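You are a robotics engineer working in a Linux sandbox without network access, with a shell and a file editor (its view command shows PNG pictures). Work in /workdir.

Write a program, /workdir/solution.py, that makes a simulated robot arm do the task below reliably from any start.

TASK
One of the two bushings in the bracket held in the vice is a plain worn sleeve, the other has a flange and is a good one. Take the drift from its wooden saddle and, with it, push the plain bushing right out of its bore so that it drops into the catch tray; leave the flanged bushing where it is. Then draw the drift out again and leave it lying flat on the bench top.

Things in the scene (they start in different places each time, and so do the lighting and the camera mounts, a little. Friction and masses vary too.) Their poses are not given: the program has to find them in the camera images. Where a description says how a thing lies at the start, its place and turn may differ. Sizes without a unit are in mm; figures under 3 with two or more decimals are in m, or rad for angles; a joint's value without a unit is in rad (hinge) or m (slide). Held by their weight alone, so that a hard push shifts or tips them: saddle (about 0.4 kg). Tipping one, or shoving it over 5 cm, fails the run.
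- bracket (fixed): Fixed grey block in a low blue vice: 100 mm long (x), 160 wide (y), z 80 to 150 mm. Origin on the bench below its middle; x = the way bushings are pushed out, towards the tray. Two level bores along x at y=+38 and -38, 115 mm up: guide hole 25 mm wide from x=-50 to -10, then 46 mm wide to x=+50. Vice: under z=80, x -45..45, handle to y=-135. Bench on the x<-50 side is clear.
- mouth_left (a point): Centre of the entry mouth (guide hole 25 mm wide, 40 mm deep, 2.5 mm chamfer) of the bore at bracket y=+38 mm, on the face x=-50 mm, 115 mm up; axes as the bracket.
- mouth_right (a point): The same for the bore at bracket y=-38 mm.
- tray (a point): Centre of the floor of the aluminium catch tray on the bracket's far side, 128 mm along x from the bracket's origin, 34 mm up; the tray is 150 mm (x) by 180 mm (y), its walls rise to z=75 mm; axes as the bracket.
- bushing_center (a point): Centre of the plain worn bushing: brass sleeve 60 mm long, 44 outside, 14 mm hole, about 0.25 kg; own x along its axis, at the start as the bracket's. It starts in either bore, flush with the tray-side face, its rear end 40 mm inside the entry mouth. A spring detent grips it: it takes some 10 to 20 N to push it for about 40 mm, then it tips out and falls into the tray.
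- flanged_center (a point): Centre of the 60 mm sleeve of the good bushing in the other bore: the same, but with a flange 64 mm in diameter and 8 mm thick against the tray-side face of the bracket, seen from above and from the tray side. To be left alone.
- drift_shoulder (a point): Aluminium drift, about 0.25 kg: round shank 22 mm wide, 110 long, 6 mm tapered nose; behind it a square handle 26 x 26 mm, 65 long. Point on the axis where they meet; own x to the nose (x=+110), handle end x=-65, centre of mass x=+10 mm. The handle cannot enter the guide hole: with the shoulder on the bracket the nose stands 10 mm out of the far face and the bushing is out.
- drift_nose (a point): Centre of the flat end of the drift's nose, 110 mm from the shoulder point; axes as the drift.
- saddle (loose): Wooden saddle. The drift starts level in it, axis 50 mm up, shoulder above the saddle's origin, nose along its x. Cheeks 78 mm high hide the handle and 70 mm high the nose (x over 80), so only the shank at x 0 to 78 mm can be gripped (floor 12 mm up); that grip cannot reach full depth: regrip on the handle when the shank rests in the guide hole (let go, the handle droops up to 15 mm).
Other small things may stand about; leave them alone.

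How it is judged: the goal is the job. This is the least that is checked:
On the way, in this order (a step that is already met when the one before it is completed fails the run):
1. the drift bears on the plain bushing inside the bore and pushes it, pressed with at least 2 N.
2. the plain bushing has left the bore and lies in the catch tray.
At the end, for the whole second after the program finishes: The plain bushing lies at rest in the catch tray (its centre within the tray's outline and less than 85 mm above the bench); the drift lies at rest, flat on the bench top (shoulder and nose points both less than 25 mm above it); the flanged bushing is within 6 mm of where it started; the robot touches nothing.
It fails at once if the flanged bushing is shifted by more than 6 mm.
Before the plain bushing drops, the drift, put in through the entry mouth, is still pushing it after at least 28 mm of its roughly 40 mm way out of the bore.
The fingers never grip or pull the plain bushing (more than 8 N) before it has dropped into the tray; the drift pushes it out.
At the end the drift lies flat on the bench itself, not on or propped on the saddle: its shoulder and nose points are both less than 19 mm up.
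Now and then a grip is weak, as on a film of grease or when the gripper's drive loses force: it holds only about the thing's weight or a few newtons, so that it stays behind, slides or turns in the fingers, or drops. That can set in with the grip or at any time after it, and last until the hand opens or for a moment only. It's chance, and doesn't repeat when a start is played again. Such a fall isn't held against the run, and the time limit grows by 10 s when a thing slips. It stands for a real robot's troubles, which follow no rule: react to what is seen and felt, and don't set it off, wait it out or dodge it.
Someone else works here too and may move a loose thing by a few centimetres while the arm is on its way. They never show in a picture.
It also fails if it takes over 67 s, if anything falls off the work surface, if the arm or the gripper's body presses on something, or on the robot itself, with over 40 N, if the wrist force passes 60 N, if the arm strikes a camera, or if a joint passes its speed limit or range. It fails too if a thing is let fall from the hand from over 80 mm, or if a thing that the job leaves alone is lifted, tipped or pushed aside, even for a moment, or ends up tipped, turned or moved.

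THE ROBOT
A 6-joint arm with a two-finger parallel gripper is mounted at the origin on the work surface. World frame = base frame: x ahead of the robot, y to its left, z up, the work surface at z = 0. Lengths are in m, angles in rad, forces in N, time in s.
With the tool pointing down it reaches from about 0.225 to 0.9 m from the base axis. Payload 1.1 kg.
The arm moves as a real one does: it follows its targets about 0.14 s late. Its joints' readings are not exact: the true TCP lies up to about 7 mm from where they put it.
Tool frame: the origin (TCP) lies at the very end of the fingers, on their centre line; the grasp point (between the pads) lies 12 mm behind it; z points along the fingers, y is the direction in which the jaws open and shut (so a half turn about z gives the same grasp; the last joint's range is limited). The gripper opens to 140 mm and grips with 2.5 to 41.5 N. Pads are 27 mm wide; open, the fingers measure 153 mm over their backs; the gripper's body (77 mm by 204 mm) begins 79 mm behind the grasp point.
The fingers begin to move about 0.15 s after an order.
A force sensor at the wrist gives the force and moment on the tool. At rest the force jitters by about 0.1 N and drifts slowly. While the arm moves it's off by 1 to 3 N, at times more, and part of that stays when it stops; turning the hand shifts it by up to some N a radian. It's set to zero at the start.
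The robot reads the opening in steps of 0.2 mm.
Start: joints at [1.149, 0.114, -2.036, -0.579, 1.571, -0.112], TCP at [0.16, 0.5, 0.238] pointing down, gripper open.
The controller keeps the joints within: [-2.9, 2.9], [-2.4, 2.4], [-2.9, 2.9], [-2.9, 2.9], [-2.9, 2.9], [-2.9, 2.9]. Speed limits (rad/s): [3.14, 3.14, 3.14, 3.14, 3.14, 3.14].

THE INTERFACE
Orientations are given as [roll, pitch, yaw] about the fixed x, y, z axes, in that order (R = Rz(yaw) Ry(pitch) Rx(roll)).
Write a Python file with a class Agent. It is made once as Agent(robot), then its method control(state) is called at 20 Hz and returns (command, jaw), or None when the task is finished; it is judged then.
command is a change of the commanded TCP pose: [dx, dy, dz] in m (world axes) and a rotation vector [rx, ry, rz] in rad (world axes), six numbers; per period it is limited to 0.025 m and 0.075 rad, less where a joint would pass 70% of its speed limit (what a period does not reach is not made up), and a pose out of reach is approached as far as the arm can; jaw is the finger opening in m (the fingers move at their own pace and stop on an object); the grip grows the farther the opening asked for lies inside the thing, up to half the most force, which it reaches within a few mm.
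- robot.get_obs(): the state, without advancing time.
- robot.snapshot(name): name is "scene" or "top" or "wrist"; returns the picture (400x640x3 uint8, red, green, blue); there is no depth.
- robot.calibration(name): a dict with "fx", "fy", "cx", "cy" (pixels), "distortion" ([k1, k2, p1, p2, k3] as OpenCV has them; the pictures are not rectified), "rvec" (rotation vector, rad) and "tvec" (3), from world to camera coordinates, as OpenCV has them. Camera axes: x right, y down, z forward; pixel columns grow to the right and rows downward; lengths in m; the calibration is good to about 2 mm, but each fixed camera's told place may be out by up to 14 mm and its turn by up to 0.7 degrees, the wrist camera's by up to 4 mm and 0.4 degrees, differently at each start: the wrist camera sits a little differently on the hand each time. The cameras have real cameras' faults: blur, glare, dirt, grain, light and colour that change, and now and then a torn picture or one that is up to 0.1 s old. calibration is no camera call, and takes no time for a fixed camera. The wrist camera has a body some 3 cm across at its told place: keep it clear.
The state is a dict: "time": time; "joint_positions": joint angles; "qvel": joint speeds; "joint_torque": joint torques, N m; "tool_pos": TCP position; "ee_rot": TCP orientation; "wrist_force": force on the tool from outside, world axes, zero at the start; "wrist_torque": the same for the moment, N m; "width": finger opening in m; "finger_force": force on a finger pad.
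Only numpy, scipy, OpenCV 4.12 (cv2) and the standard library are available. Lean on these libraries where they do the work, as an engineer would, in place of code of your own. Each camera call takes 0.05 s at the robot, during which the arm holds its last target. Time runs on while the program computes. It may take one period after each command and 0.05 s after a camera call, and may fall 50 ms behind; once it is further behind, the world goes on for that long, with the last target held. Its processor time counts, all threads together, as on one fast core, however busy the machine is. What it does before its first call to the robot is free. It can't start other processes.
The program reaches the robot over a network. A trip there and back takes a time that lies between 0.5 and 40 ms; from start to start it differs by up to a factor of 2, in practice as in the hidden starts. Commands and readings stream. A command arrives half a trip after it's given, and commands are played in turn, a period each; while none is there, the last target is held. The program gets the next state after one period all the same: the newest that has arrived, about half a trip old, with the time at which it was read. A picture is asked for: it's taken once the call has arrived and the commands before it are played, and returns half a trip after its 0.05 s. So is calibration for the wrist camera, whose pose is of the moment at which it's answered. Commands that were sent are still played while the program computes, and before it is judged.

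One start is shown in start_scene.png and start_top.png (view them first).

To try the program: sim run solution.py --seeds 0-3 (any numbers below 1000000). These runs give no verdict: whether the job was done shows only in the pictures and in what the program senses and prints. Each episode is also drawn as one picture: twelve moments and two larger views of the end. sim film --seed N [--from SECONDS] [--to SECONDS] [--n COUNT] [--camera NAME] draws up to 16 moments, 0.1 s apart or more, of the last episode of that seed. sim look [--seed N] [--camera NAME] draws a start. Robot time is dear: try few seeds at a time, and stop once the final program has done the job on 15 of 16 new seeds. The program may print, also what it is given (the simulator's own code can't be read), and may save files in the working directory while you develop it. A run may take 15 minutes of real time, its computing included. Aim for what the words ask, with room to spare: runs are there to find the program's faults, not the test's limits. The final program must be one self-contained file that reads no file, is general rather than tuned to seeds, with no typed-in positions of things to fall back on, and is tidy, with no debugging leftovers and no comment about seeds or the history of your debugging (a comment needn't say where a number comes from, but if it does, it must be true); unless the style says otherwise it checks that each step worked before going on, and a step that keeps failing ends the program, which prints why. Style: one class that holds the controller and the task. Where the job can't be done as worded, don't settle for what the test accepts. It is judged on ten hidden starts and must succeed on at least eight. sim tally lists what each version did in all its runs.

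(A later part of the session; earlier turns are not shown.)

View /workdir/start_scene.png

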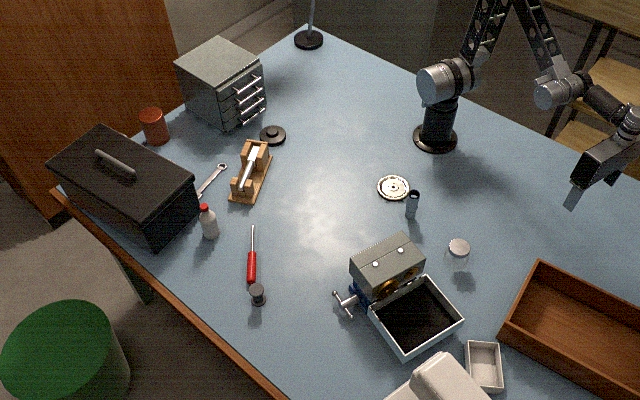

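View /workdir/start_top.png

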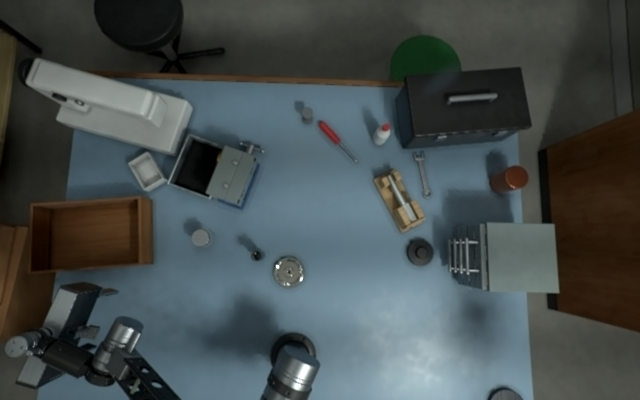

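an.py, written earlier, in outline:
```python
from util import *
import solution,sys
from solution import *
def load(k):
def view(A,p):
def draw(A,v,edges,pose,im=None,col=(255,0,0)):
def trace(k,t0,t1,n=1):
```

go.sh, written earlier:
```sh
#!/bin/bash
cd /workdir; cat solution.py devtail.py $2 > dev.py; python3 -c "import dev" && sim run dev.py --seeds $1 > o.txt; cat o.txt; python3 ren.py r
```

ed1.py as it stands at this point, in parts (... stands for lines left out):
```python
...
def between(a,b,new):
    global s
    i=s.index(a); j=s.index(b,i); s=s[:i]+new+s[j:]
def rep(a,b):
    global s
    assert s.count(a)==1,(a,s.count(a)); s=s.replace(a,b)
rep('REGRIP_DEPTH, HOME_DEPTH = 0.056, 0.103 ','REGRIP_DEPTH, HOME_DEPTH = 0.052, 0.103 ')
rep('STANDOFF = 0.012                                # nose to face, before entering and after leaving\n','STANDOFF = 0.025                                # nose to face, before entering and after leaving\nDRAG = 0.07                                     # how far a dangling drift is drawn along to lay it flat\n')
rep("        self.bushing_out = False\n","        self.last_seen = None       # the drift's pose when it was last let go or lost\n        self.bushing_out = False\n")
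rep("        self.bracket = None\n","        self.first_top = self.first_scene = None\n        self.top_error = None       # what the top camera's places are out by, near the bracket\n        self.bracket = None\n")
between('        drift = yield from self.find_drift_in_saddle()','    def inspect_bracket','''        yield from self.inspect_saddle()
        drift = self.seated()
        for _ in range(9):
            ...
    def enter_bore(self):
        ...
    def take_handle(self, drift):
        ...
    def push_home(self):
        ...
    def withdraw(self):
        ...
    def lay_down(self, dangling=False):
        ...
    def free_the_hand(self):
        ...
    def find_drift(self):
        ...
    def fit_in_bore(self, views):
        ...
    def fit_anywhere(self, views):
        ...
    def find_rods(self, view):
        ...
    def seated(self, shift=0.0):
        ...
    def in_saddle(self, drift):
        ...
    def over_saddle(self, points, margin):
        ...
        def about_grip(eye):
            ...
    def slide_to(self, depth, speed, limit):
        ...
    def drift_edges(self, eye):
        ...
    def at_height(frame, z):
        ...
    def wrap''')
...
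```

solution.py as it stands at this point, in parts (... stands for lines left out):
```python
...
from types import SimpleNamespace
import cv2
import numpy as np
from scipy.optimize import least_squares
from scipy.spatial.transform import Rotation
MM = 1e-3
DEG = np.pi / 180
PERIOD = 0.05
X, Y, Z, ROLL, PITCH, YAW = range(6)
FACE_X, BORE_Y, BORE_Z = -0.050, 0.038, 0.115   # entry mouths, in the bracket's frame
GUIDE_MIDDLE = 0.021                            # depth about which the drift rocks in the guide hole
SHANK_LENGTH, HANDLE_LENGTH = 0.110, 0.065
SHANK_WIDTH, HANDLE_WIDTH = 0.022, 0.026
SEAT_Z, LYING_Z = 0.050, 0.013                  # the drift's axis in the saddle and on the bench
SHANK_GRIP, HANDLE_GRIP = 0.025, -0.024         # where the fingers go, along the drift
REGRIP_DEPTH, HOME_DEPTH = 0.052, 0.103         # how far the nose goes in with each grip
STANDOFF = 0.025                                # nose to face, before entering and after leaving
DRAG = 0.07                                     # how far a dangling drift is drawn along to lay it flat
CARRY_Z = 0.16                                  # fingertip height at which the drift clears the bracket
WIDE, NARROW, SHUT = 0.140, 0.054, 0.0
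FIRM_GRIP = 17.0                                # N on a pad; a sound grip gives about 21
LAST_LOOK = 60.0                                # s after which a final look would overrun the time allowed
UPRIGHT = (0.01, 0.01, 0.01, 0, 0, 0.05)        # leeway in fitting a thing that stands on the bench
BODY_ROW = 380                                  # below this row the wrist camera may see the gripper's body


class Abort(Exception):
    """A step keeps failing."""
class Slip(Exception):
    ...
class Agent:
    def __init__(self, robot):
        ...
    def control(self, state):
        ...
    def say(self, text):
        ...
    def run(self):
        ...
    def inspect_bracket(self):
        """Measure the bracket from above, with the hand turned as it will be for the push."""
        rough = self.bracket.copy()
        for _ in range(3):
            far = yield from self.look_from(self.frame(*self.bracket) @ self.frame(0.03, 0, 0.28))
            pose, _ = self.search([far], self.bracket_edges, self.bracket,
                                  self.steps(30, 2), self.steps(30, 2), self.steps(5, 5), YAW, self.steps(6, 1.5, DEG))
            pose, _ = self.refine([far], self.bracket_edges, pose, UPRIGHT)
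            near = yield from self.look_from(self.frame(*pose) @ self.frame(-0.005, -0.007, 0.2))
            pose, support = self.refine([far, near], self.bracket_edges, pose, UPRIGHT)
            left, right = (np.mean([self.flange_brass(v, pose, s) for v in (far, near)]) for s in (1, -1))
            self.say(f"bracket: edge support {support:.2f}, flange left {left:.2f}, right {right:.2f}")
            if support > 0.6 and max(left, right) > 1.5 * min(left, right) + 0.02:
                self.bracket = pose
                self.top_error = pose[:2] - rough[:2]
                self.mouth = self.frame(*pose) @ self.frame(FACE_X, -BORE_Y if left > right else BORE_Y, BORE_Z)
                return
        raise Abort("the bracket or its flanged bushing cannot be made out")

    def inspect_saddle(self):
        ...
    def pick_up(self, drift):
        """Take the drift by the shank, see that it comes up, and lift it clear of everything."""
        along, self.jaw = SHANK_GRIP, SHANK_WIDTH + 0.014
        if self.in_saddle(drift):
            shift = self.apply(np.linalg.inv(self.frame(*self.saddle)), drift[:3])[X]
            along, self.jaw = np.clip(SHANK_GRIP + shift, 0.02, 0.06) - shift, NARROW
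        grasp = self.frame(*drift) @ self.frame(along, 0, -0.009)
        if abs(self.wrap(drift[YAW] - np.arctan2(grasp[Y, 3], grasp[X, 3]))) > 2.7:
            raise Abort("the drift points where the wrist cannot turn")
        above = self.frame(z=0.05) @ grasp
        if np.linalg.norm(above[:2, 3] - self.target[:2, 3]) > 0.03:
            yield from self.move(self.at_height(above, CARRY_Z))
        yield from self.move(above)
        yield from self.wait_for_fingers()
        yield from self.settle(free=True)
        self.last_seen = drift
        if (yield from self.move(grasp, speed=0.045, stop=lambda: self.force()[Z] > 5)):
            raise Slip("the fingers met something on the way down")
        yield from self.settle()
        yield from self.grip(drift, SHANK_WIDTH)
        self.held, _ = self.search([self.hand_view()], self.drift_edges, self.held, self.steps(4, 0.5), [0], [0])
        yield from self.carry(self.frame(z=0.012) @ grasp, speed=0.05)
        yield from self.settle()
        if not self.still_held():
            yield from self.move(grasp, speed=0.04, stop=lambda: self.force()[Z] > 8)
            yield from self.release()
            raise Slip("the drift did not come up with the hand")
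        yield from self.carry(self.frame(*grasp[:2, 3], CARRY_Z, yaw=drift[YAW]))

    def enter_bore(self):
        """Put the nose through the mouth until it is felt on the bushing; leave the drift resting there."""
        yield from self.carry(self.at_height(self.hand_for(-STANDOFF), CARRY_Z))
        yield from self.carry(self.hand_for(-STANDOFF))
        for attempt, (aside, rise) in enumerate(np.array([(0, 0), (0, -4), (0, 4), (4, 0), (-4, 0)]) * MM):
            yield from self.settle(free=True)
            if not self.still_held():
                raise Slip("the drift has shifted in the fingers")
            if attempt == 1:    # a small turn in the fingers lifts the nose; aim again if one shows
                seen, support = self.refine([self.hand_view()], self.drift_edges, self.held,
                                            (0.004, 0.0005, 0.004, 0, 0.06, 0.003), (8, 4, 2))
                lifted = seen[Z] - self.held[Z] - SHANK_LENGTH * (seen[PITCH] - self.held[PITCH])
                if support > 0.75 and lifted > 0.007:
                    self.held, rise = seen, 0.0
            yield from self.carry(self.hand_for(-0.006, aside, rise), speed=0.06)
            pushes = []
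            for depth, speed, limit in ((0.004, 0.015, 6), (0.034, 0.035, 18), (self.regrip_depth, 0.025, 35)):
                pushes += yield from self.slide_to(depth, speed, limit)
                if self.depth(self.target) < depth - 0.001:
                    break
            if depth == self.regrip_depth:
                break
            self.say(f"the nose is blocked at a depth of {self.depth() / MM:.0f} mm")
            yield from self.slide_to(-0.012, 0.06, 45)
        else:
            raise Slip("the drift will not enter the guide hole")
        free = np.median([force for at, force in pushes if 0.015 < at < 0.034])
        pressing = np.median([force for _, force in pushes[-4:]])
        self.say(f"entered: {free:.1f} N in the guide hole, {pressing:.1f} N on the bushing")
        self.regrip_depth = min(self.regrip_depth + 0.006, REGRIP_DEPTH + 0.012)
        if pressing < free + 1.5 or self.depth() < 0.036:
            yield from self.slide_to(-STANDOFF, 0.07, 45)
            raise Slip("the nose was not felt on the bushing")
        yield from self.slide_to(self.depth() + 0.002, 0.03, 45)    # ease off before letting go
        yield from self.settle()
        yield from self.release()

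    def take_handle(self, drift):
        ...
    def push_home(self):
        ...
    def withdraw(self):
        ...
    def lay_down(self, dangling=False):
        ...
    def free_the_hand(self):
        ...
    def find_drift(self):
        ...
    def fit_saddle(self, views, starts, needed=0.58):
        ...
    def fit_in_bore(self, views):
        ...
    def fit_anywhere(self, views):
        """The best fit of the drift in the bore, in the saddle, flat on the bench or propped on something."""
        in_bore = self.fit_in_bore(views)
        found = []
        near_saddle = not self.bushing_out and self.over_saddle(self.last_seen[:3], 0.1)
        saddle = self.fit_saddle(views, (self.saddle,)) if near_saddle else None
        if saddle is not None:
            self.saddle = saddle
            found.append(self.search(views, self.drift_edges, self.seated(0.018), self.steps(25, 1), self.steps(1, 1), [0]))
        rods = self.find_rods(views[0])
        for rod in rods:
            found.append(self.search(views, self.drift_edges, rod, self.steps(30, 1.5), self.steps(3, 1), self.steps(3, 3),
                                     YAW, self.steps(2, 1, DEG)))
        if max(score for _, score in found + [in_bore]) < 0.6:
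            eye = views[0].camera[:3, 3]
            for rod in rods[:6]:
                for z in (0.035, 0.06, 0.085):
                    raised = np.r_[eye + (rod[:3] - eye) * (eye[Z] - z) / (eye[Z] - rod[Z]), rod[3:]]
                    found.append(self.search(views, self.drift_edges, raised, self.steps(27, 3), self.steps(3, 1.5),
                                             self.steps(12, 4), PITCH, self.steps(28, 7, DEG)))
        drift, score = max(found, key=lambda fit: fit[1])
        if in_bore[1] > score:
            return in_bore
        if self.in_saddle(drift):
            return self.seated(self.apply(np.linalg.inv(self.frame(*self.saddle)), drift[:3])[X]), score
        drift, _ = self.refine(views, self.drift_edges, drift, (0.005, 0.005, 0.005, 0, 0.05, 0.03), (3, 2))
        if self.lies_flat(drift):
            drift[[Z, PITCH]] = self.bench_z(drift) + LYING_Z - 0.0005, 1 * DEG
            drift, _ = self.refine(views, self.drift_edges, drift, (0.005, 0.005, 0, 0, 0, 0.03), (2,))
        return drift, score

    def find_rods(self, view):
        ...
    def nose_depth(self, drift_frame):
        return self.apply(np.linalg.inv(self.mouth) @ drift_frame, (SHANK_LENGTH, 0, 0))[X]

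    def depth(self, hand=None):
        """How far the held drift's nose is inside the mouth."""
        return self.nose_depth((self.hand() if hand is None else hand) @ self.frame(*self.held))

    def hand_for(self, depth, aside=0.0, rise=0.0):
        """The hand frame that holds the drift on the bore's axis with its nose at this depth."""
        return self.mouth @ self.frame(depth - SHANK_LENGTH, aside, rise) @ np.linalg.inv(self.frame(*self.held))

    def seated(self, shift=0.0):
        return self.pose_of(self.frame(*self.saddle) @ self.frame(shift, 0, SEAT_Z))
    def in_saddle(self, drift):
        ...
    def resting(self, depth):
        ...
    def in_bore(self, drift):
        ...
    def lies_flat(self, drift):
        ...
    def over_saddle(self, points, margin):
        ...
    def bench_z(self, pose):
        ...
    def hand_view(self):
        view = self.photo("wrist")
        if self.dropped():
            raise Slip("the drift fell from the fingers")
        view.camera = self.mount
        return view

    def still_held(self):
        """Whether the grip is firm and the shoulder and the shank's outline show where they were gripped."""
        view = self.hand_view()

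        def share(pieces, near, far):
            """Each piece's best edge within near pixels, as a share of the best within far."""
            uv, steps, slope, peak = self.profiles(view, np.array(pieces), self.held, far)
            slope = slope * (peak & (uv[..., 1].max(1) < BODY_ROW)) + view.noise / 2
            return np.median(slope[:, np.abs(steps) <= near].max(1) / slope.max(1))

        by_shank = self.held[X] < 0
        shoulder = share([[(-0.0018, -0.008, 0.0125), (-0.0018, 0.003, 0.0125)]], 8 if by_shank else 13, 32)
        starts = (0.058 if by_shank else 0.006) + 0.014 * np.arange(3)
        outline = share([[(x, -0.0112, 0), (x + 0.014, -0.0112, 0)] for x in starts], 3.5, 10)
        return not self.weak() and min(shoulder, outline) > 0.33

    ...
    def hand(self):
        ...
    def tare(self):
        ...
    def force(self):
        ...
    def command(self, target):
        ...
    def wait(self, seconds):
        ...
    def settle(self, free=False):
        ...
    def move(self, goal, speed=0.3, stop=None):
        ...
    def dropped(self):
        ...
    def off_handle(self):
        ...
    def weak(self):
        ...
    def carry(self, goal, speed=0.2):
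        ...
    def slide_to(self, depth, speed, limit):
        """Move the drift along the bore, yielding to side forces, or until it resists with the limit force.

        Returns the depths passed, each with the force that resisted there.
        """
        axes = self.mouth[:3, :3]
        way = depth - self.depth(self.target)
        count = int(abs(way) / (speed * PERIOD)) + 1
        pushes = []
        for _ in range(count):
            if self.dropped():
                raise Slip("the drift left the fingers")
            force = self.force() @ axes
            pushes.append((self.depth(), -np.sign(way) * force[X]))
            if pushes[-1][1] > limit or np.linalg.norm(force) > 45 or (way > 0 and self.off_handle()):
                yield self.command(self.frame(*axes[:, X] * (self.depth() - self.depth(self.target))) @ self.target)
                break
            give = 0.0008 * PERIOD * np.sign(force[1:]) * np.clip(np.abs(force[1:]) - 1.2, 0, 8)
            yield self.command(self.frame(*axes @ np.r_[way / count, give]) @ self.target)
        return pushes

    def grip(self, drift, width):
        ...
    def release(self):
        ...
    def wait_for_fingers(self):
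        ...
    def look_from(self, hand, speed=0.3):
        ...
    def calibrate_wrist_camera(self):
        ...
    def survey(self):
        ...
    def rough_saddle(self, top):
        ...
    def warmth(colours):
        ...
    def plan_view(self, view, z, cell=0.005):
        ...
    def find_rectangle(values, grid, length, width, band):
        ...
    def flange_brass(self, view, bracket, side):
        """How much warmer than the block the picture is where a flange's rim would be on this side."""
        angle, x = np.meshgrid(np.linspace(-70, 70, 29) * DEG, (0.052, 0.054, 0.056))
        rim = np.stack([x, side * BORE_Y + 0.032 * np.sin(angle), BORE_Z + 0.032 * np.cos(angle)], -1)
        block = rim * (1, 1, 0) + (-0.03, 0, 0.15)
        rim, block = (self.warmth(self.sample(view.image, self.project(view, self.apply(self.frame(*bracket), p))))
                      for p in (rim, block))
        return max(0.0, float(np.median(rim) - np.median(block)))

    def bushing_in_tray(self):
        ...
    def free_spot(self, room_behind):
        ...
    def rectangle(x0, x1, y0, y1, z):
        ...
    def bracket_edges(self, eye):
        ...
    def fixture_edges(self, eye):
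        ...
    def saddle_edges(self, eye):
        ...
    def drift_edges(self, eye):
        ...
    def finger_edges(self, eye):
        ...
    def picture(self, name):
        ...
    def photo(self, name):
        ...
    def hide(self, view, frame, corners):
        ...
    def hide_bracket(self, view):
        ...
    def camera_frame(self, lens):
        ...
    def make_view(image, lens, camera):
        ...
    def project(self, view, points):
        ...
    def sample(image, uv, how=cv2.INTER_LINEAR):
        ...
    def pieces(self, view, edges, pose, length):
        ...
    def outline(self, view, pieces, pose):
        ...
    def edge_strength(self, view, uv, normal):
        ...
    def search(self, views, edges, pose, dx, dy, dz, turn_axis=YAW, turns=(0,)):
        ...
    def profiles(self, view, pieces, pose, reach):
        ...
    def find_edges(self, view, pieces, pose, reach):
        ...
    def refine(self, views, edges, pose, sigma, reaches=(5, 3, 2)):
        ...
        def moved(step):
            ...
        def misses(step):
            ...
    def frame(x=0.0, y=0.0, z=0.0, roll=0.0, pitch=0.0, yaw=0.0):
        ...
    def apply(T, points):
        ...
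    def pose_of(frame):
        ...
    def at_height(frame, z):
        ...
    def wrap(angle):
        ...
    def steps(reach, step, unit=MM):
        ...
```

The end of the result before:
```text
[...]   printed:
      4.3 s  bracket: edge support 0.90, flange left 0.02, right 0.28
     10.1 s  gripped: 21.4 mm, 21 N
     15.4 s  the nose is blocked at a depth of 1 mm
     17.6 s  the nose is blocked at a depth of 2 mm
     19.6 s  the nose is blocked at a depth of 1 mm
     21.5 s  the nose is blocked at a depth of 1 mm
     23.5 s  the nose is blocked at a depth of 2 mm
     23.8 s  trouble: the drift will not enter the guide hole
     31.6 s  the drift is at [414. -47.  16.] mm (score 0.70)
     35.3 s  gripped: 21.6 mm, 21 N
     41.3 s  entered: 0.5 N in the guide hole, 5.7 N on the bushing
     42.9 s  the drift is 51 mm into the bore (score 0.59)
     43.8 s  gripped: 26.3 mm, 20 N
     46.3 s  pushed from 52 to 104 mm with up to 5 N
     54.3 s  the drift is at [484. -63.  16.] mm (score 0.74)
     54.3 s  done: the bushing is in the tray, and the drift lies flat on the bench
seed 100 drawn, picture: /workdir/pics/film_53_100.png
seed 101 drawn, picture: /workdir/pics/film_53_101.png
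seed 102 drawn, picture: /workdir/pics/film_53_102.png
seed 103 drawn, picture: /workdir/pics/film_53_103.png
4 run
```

```bash
cd /workdir; sim film --seed 103 --from 11 --to 24 --n 12 --camera wrist; sim film --seed 100 --from 21.5 --to 30 --n 12 --camera scene; sim film --seed 102 --from 3 --to 5 --n 4 --camera wrist
```

View /workdir/pics/film_53_101.png

```text
picture: /workdir/pics/part_2_103.png
picture: /workdir/pics/part_3_100.png
picture: /workdir/pics/part_4_102.png
```

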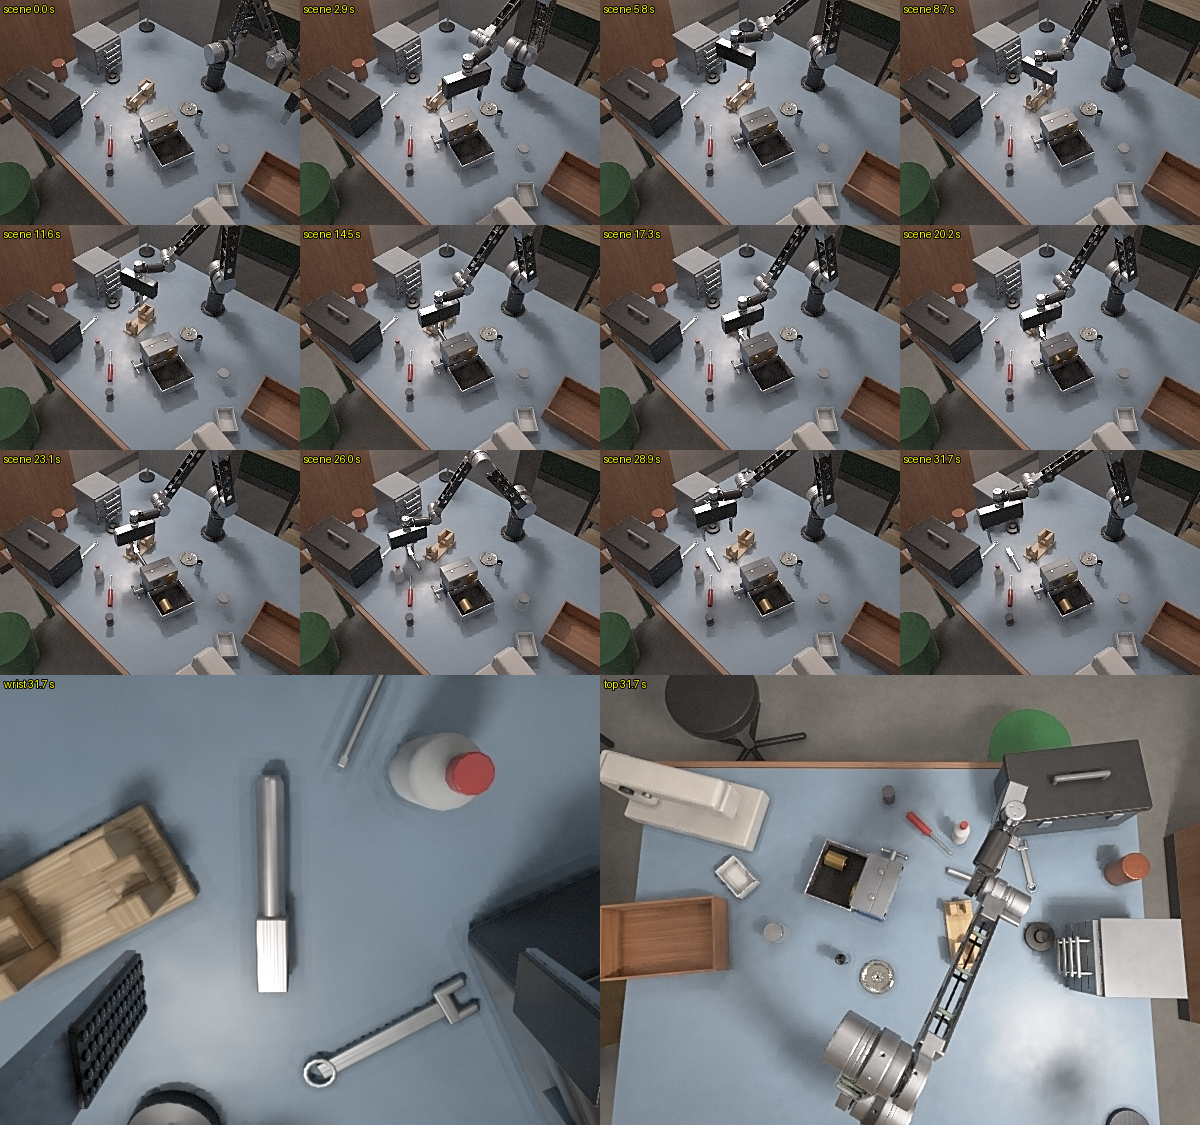

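View /workdir/pics/part_2_103.png

View /workdir/pics/part_3_100.png

```bash
cd /workdir; ./go.sh 102-103
```

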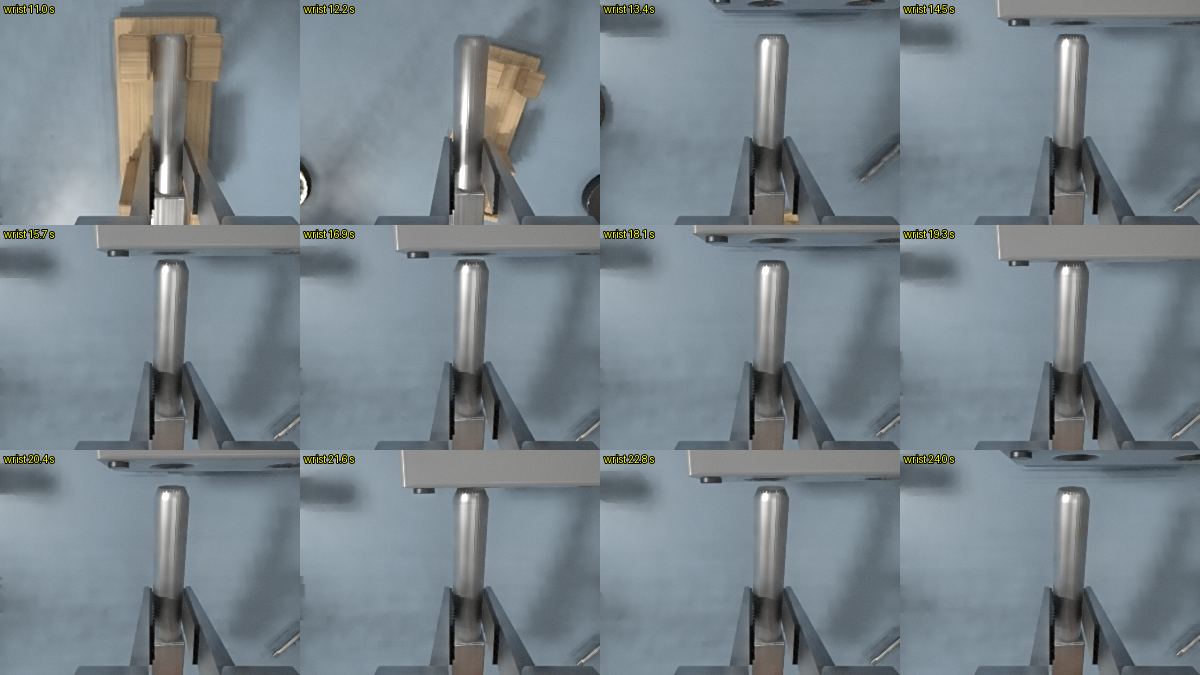

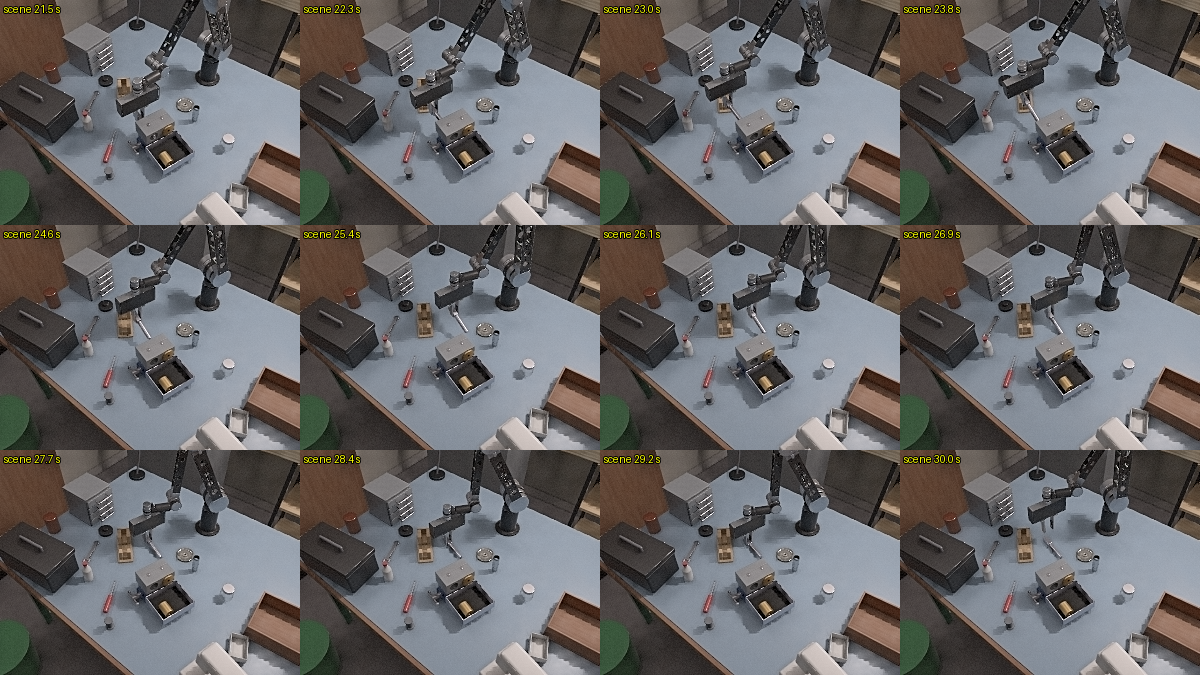

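```text
seed 102: ran (30.75 s, 0.88 s of it while the program computed)
  peaks (forces smoothed over 0.04 s; joint_speed as a share of its limit): {'wrist_N': 10.6, 'joint_speed': 0.36}
  printed:
      4.3 s  bracket: edge support 0.90, flange left 0.01, right 0.07
      9.8 s  gripped: 21.6 mm, 21 N
     16.0 s  entered: 0.8 N in the guide hole, 5.6 N on the bushing
     17.5 s  the drift is 48 mm into the bore (score 0.79)
     18.3 s  gripped: 25.9 mm, 21 N
     21.0 s  pushed from 47 to 103 mm with up to 6 N
     28.9 s  the drift is at [436. -72.  16.] mm (score 0.73)
     28.9 s  done: the bushing is in the tray, and the drift lies flat on the bench
    d/v_1799216013065_2114.pkl [0.5849 0.0841 0.0045 0.     0.     1.2489] [ 0.5137 -0.2661  0.0016  0.      0.      0.8351]
seed 103: ran (31.68 s, 1.01 s of it while the program computed)
  peaks (forces smoothed over 0.04 s; joint_speed as a share of its limit): {'wrist_N': 7.49, 'joint_speed': 0.31}
  printed:
      4.2 s  bracket: edge support 0.90, flange left 0.02, right 0.28
     10.1 s  gripped: 21.4 mm, 21 N
     16.8 s  entered: 0.3 N in the guide hole, 5.0 N on the bushing
     18.4 s  the drift is 50 mm into the bore (score 0.65)
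     19.3 s  gripped: 25.9 mm, 21 N
     21.8 s  pushed from 51 to 104 mm with up to 6 N
     29.8 s  the drift is at [485. -61.  16.] mm (score 0.74)
     29.8 s  done: the bushing is in the tray, and the drift lies flat on the bench
    d/v_1799216013848_2115.pkl [0.5949 0.1144 0.005  0.     0.     1.3538] [ 0.4272 -0.2481  0.0028  0.      0.      0.0193]
seed 102 drawn, picture: /workdir/pics/film_55_102.png
seed 103 drawn, picture: /workdir/pics/film_55_103.png
2 run
```

```bash
cd /workdir; cat > t8.py <<'E'
from an import *
def turned(A,h,a,dz=0):
    return A.pose_of(A.frame(z=h[Z]+dz,pitch=a)@A.frame(z=-h[Z])@A.frame(*h))
for k in (1001,1006,1002,1000,1003,1004,1009,1011,12,13,14,15,16,17,18,5,8,10,102,103):
    A,D=load(k)
    for p in D['pics']:
        if p['n']=='wrist' and p['held'] is not None and p['held'][0]<0:
            A.state=p['st']; A.held=h=p['held']
            if A.depth()<-0.04 or A.hand()[2,3]<.09: continue
            v=view(A,p); v.camera=A.mount; v.clear[3:380,3:-3]=1
            angs=np.arange(2,-46,-1.)
            R=[A.search([v],A.drift_edges,turned(A,h,a*DEG),A.steps(2,.5),A.steps(.5,.25),[0,-.001]) for a in angs]
            sc=np.array([r[1] for r in R])
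            q,s=A.refine([v],A.drift_edges,h,(.004,.0005,.004,0,.06,.003),(8,4,2))
            print(k,'%.1f'%p['st']['time'],'best',angs[sc.argmax()],'%.2f at0 %.2f'%(sc.max(),sc[:5].max()),(sc[2:27:2]*100).astype(int))
A,D=load(102); grid([p['im'] for p in D['pics'][:4]],2,'a.png')
E
python3 t8.py
```

View /workdir/a.png

```text
1001 13.4 best 2.0 0.66 at0 0.66 [66 61 59 57 55 51 47 44 39 36 34 31 30]
1001 16.1 best -4.0 0.66 at0 0.65 [64 63 65 63 62 58 52 48 42 36 35 33 30]
1001 18.9 best -2.0 0.66 at0 0.66 [64 65 63 63 62 64 62 61 57 49 51 40 37]
1001 22.0 best -24.0 0.68 at0 0.50 [47 50 48 51 53 59 59 62 63 60 65 66 68]
1001 25.6 best -40.0 0.49 at0 0.29 [28 27 27 28 29 27 27 27 28 28 33 31 31]
1001 39.6 best 0.0 0.63 at0 0.63 [62 61 61 59 59 56 49 47 44 41 39 32 31]
1006 21.2 best 1.0 0.57 at0 0.57 [55 53 53 51 47 40 39 33 30 27 27 25 24]
1006 23.9 best -3.0 0.57 at0 0.55 [54 54 56 55 53 51 45 40 37 32 30 29 26]
1006 26.8 best -10.0 0.60 at0 0.49 [47 49 52 57 59 60 53 51 46 45 34 31 28]
1006 29.9 best -20.0 0.54 at0 0.34 [33 32 33 35 39 39 42 48 49 52 54 51 46]
1006 33.5 best -39.0 0.46 at0 0.15 [14 14 13 15 16 17 17 18 18 19 20 19 20]
1006 47.9 best -1.0 0.62 at0 0.62 [62 60 58 52 47 42 40 39 35 30 30 31 28]
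1002 22.2 best -1.0 0.70 at0 0.70 [69 68 67 68 63 58 56 51 47 45 41 41 43]
1000 13.8 best 2.0 0.60 at0 0.60 [60 58 58 55 50 45 41 38 39 33 32 33 33]
1003 13.9 best 0.0 0.71 at0 0.71 [70 67 67 65 63 58 57 56 50 48 39 38 37]
1004 12.8 best 1.0 0.78 at0 0.78 [77 75 74 70 68 64 59 53 50 50 46 47 43]
1009 23.2 best -3.0 0.62 at0 0.62 [59 61 61 61 59 55 53 50 45 43 42 43 41]
1009 26.4 best -2.0 0.63 at0 0.63 [61 63 61 61 60 55 53 50 45 43 43 44 41]
1011 23.2 best -1.0 0.80 at0 0.80 [78 79 79 76 67 65 62 61 57 53 52 49 45]
1011 26.4 best -2.0 0.82 at0 0.82 [79 81 81 79 68 64 62 60 56 54 54 50 46]
12 27.8 best -1.0 0.66 at0 0.66 [64 65 63 58 54 53 50 50 47 40 38 38 36]
13 21.9 best 0.0 0.73 at0 0.73 [73 71 71 67 64 60 60 58 56 56 55 54 53]
14 22.6 best 1.0 0.79 at0 0.79 [77 78 76 70 65 56 54 53 52 47 43 43 41]
15 14.0 best -4.0 0.75 at0 0.73 [72 73 75 72 68 67 60 58 52 46 43 38 37]
16 22.1 best -3.0 0.62 at0 0.60 [58 60 61 60 60 58 56 48 45 38 33 29 27]
17 29.9 best -1.0 0.73 at0 0.73 [72 71 72 69 64 61 56 53 49 44 42 41 40]
18 22.3 best -4.0 0.69 at0 0.69 [68 68 69 68 63 59 54 50 47 40 36 35 33]
5 21.3 best -2.0 0.68 at0 0.68 [65 67 65 64 61 60 56 52 51 49 43 43 42]
8 14.3 best -1.0 0.76 at0 0.76 [75 75 74 71 71 69 59 57 51 47 46 48 41]
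10 13.1 best -2.0 0.85 at0 0.85 [83 85 79 77 73 71 61 56 53 50 43 45 40]
102 13.3 best -3.0 0.64 at0 0.63 [62 63 63 61 58 55 48 44 38 35 34 32 36]
103 14.1 best -1.0 0.70 at0 0.70 [69 65 64 63 59 52 49 43 39 39 35 34 34]
```

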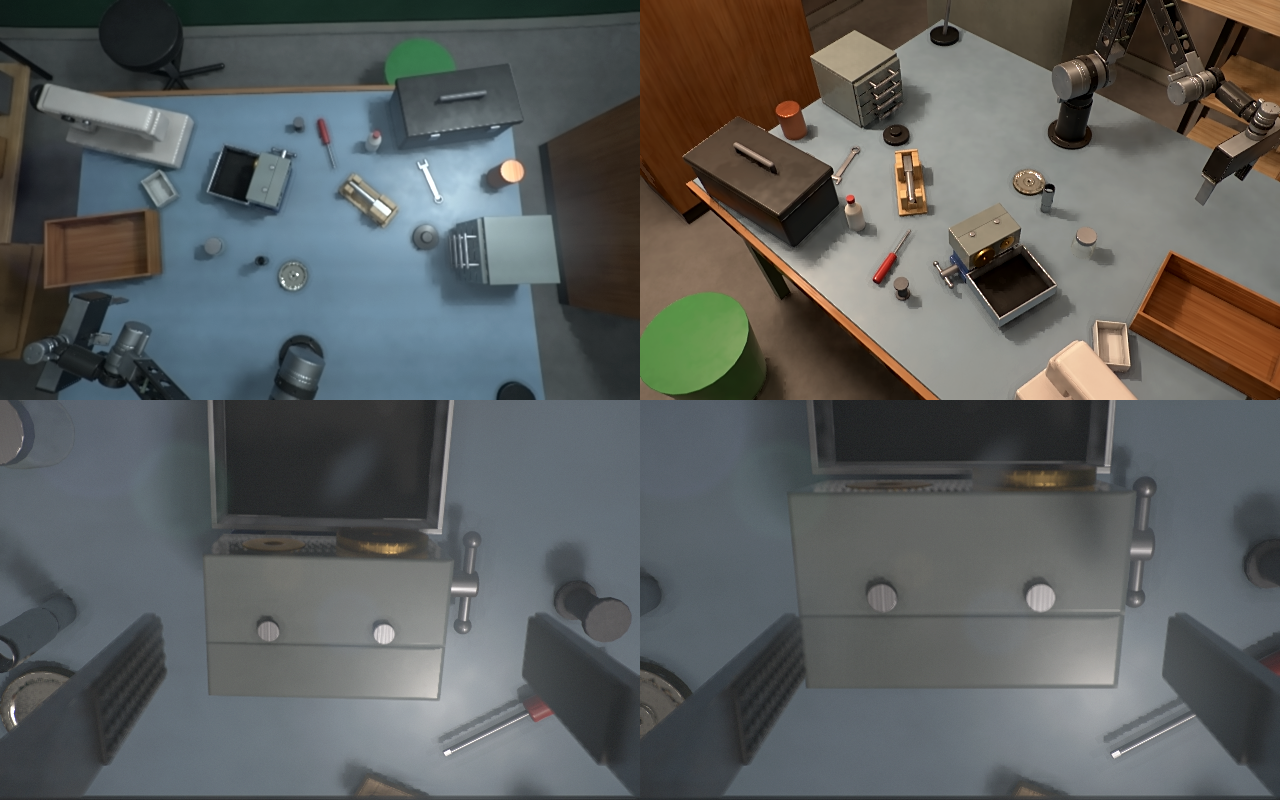

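```bash
cd /workdir; cat > ed10.py <<'E'
exec(open('ed1.py').read().split("rep('REGRIP")[0])
between("        for attempt, (aside, rise)","            pushes = []\n            for depth, speed","""        yield from self.settle(free=True)
        gripped, turn = self.held, self.turn_in_fingers()
        self.held = self.turned(gripped, turn)
        if turn < MOST_TURN or not self.still_held():
            self.held = gripped
            raise Slip("the drift has shifted in the fingers")
        for more, aside in ((0, 0), (-4.5 * DEG, 0), (-9 * DEG, 0), (4 * DEG, 0), (0, 0.004), (0, -0.004)):
            if self.weak():
                raise Slip("the grip has gone weak")
            self.held = self.turned(gripped, max(turn + more, MOST_TURN))
            yield from self.carry(self.hand_for(-0.006, aside), speed=0.06)
""")
rep("            yield from self.slide_to(-0.012, 0.06, 45)\n","            yield from self.slide_to(-0.012, 0.06, 45)\n            yield from self.settle(free=True)\n")
rep("def hand_for(self, depth, aside=0.0, rise=0.0)","def hand_for(self, depth, aside=0.0)")
rep("self.frame(depth - SHANK_LENGTH, aside, rise)","self.frame(depth - SHANK_LENGTH, aside)")
rep("LAST_LOOK =","MOST_TURN = -15 * DEG                           # nose-up turn in the fingers that the hand can make up for\nLAST_LOOK =")
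rep("    def still_held(self):",'''    def turned(self, held, pitch):
        """A pose in the hand, turned about the point between the pads."""
        return self.pose_of(self.frame(z=held[Z], pitch=pitch) @ self.frame(z=-held[Z]) @ self.frame(*held))

    def turn_in_fingers(self):
        """How far the handle's weight has turned the drift in the fingers; 0 unless the picture is clear about it."""
        view = self.hand_view()
        view.clear[3:BODY_ROW, 3:-3] = 1
        turns = np.arange(2, -46, -1) * DEG
        scores = np.array([self.search([view], self.drift_edges, self.turned(self.held, turn),
                                       self.steps(2, 0.5), self.steps(0.5, 0.25), [0, -MM])[1] for turn in turns])
        return turns[scores.argmax()] if scores.max() > scores[:5].max() + 0.06 else 0.0

    def still_held(self):''')
rep("""            left, right = (np.mean([self.flange_brass(v, pose, s) for v in (far, near)]) for s in (1, -1))
""","""            in_scene, _ = self.search([self.first_scene], self.fixture_edges, pose, self.steps(30, 1.5), self.steps(30, 1.5), [0])
            witnesses = ((far, pose), (near, pose), (self.first_scene, in_scene))
            left, right = (np.mean([self.flange_brass(*witness, side) for witness in witnesses]) for side in (1, -1))
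""".replace("pose, self.steps(30, 1.5), self","pose,\n                                      self.steps(30, 1.5), self"))
rep("np.linspace(-70, 70, 29)","np.linspace(-55, 55, 23)")
rep("np.median(rim) - np.median(block)","np.mean(rim) - np.mean(block)")
open('solution.py','w').write(s)
E
python3 ed10.py; cat > t9.py <<'E'
from an import *
np.set_printoptions(precision=2)
for k in (1001,1006,1002,1000,1003,1004,1009,1011,12,13,14,15,16,17,18,5,7,8,10,102,103):
    A,D=load(k); sc,far,near=[view(A,p) for p in D['pics'][1:4]]
    q,s=A.search([sc],A.fixture_edges,A.bracket,A.steps(30,1.5),A.steps(30,1.5),[0])
    print(k,np.array([[A.flange_brass(v,p,s_) for v,p in ((far,A.bracket),(near,A.bracket),(sc,q))] for s_ in (1,-1)]).tolist().__repr__()[:0],*np.array([[A.flange_brass(v,p,s_) for v,p in ((far,A.bracket),(near,A.bracket),(sc,q))] for s_ in (1,-1)]),(q-A.bracket)[:2]*1e3,round(s,2))
E
python3 t9.py
cat > cal.py <<'E'
Dev=Agent
class Agent(Dev):
    def turn_in_fingers(s):
        if not hasattr(s,'did'):
            s.did=1
        t=Dev.turn_in_fingers(s); s.say(f'turn {t/DEG:.0f}'); return t
    def enter_bore(s):
        if not hasattr(s,'did'):
            yield from s.carry(s.at_height(s.hand_for(-STANDOFF),CARRY_Z))
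            a=(7 if s.mouth[0,3]<0.55 else 11)*DEG; s.say(f'pivot {a/DEG}')
            H=lambda d,z: s.frame(z=z)@s.hand_for(d)
            yield from s.move(H(0.012,0.055),0.2)
            yield from s.move(H(0.012,0.046-0.085*np.sin(a)),0.05); yield from s.wait(0.2)
            yield from s.move(H(-STANDOFF,0.055),0.2)
        yield from Dev.enter_bore(s)
E
./go.sh 1,9 cal.py
```

```text
1001  [0.3  0.31 0.26] [0.11 0.01 0.07] [15.48 11.18] 0.69
1006  [0.09 0.   0.02] [0.25 0.23 0.16] [14.14  4.53] 0.62
1002  [0.16 0.24 0.35] [0.11 0.02 0.11] [ 3.05 21.94] 0.65
1000  [0.26 0.27 0.25] [0.13 0.   0.04] [-15.24   2.48] 0.55
1003  [0.32 0.31 0.37] [0.1  0.   0.13] [6.54 8.74] 0.72
1004  [0.33 0.32 0.25] [0.09 0.   0.01] [-11.69  -0.71] 0.66
1009  [0.04 0.01 0.15] [0.23 0.24 0.36] [-1.7  17.47] 0.63
1011  [0.09 0.05 0.07] [0.3  0.34 0.31] [-5.8  -4.98] 0.7
12  [0.31 0.3  0.15] [0.1  0.02 0.  ] [11.65  6.66] 0.63
13  [0.32 0.33 0.35] [0.13 0.   0.16] [-0.82  7.46] 0.62
14  [0.28 0.3  0.3 ] [0.09 0.03 0.16] [ 1.85 21.4 ] 0.46
15  [0.16 0.01 0.02] [0.34 0.35 0.21] [ 1.44 14.08] 0.68
16  [0.07 0.04 0.  ] [0.26 0.27 0.12] [13.48 25.51] 0.68
17  [0.11 0.   0.16] [0.3 0.3 0.3] [14.34 11.09] 0.64
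18  [0.08 0.02 0.03] [0.17 0.17 0.22] [13.5 18. ] 0.64
5  [0.12 0.   0.08] [0.32 0.32 0.28] [-0.45 -6.69] 0.54
7  [0.3  0.31 0.3 ] [0.08 0.04 0.05] [-10.01  15.11] 0.67
8  [0.07 0.03 0.13] [0.25 0.26 0.35] [18.55 -0.15] 0.66
10  [0.31 0.29 0.3 ] [0.13 0.03 0.15] [ 8.15 19.87] 0.67
102  [0.04 0.   0.19] [0.13 0.13 0.38] [-1.42  9.96] 0.65
103  [0.1  0.   0.13] [0.27 0.21 0.31] [ 3.43 -5.36] 0.66
seed 1: ran (33.29 s, 0.9 s of it while the program computed)
  peaks (forces smoothed over 0.04 s; joint_speed as a share of its limit): {'wrist_N': 6.36, 'joint_speed': 0.36}
  printed:
      4.2 s  bracket: edge support 0.85, flange left 0.29, right 0.06
      9.7 s  gripped: 21.4 mm, 21 N
     12.5 s  pivot 11.0
     15.2 s  turn -8
     18.1 s  entered: 0.4 N in the guide hole, 5.1 N on the bushing
     19.7 s  the drift is 50 mm into the bore (score 0.70)
     20.6 s  gripped: 25.9 mm, 21 N
     23.1 s  pushed from 52 to 104 mm with up to 6 N
     31.5 s  the drift is at [425. -97.  16.] mm (score 0.67)
     31.5 s  done: the bushing is in the tray, and the drift lies flat on the bench
    d/v_1799216115796_7610.pkl [0.5426 0.082  0.0043 0.     0.     1.4114] [ 0.4435 -0.2656  0.0032  0.      0.      0.3666]
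seed 9: ran (34.28 s, 0.89 s of it while the program computed)
  peaks (forces smoothed over 0.04 s; joint_speed as a share of its limit): {'wrist_N': 6.18, 'joint_speed': 0.29}
  printed:
      4.7 s  bracket: edge support 0.78, flange left 0.08, right 0.29
     10.3 s  gripped: 21.4 mm, 21 N
     13.3 s  pivot 11.0
     16.1 s  turn -8
     19.0 s  entered: 0.9 N in the guide hole, 5.2 N on the bushing
     20.6 s  the drift is 50 mm into the bore (score 0.60)
     21.5 s  gripped: 26.1 mm, 21 N
     24.1 s  pushed from 50 to 103 mm with up to 6 N
     32.5 s  the drift is at [ 493. -129.   17.] mm (score 0.77)
     32.5 s  done: the bushing is in the tray, and the drift lies flat on the bench
    d/v_1799216117802_7611.pkl [0.665  0.0602 0.0043 0.     0.     1.3197] [ 0.4885 -0.3579  0.0042  0.      0.      0.2418]
seed 1 drawn, picture: /workdir/pics/film_57_1.png
seed 9 drawn, picture: /workdir/pics/film_57_9.png
2 run
```

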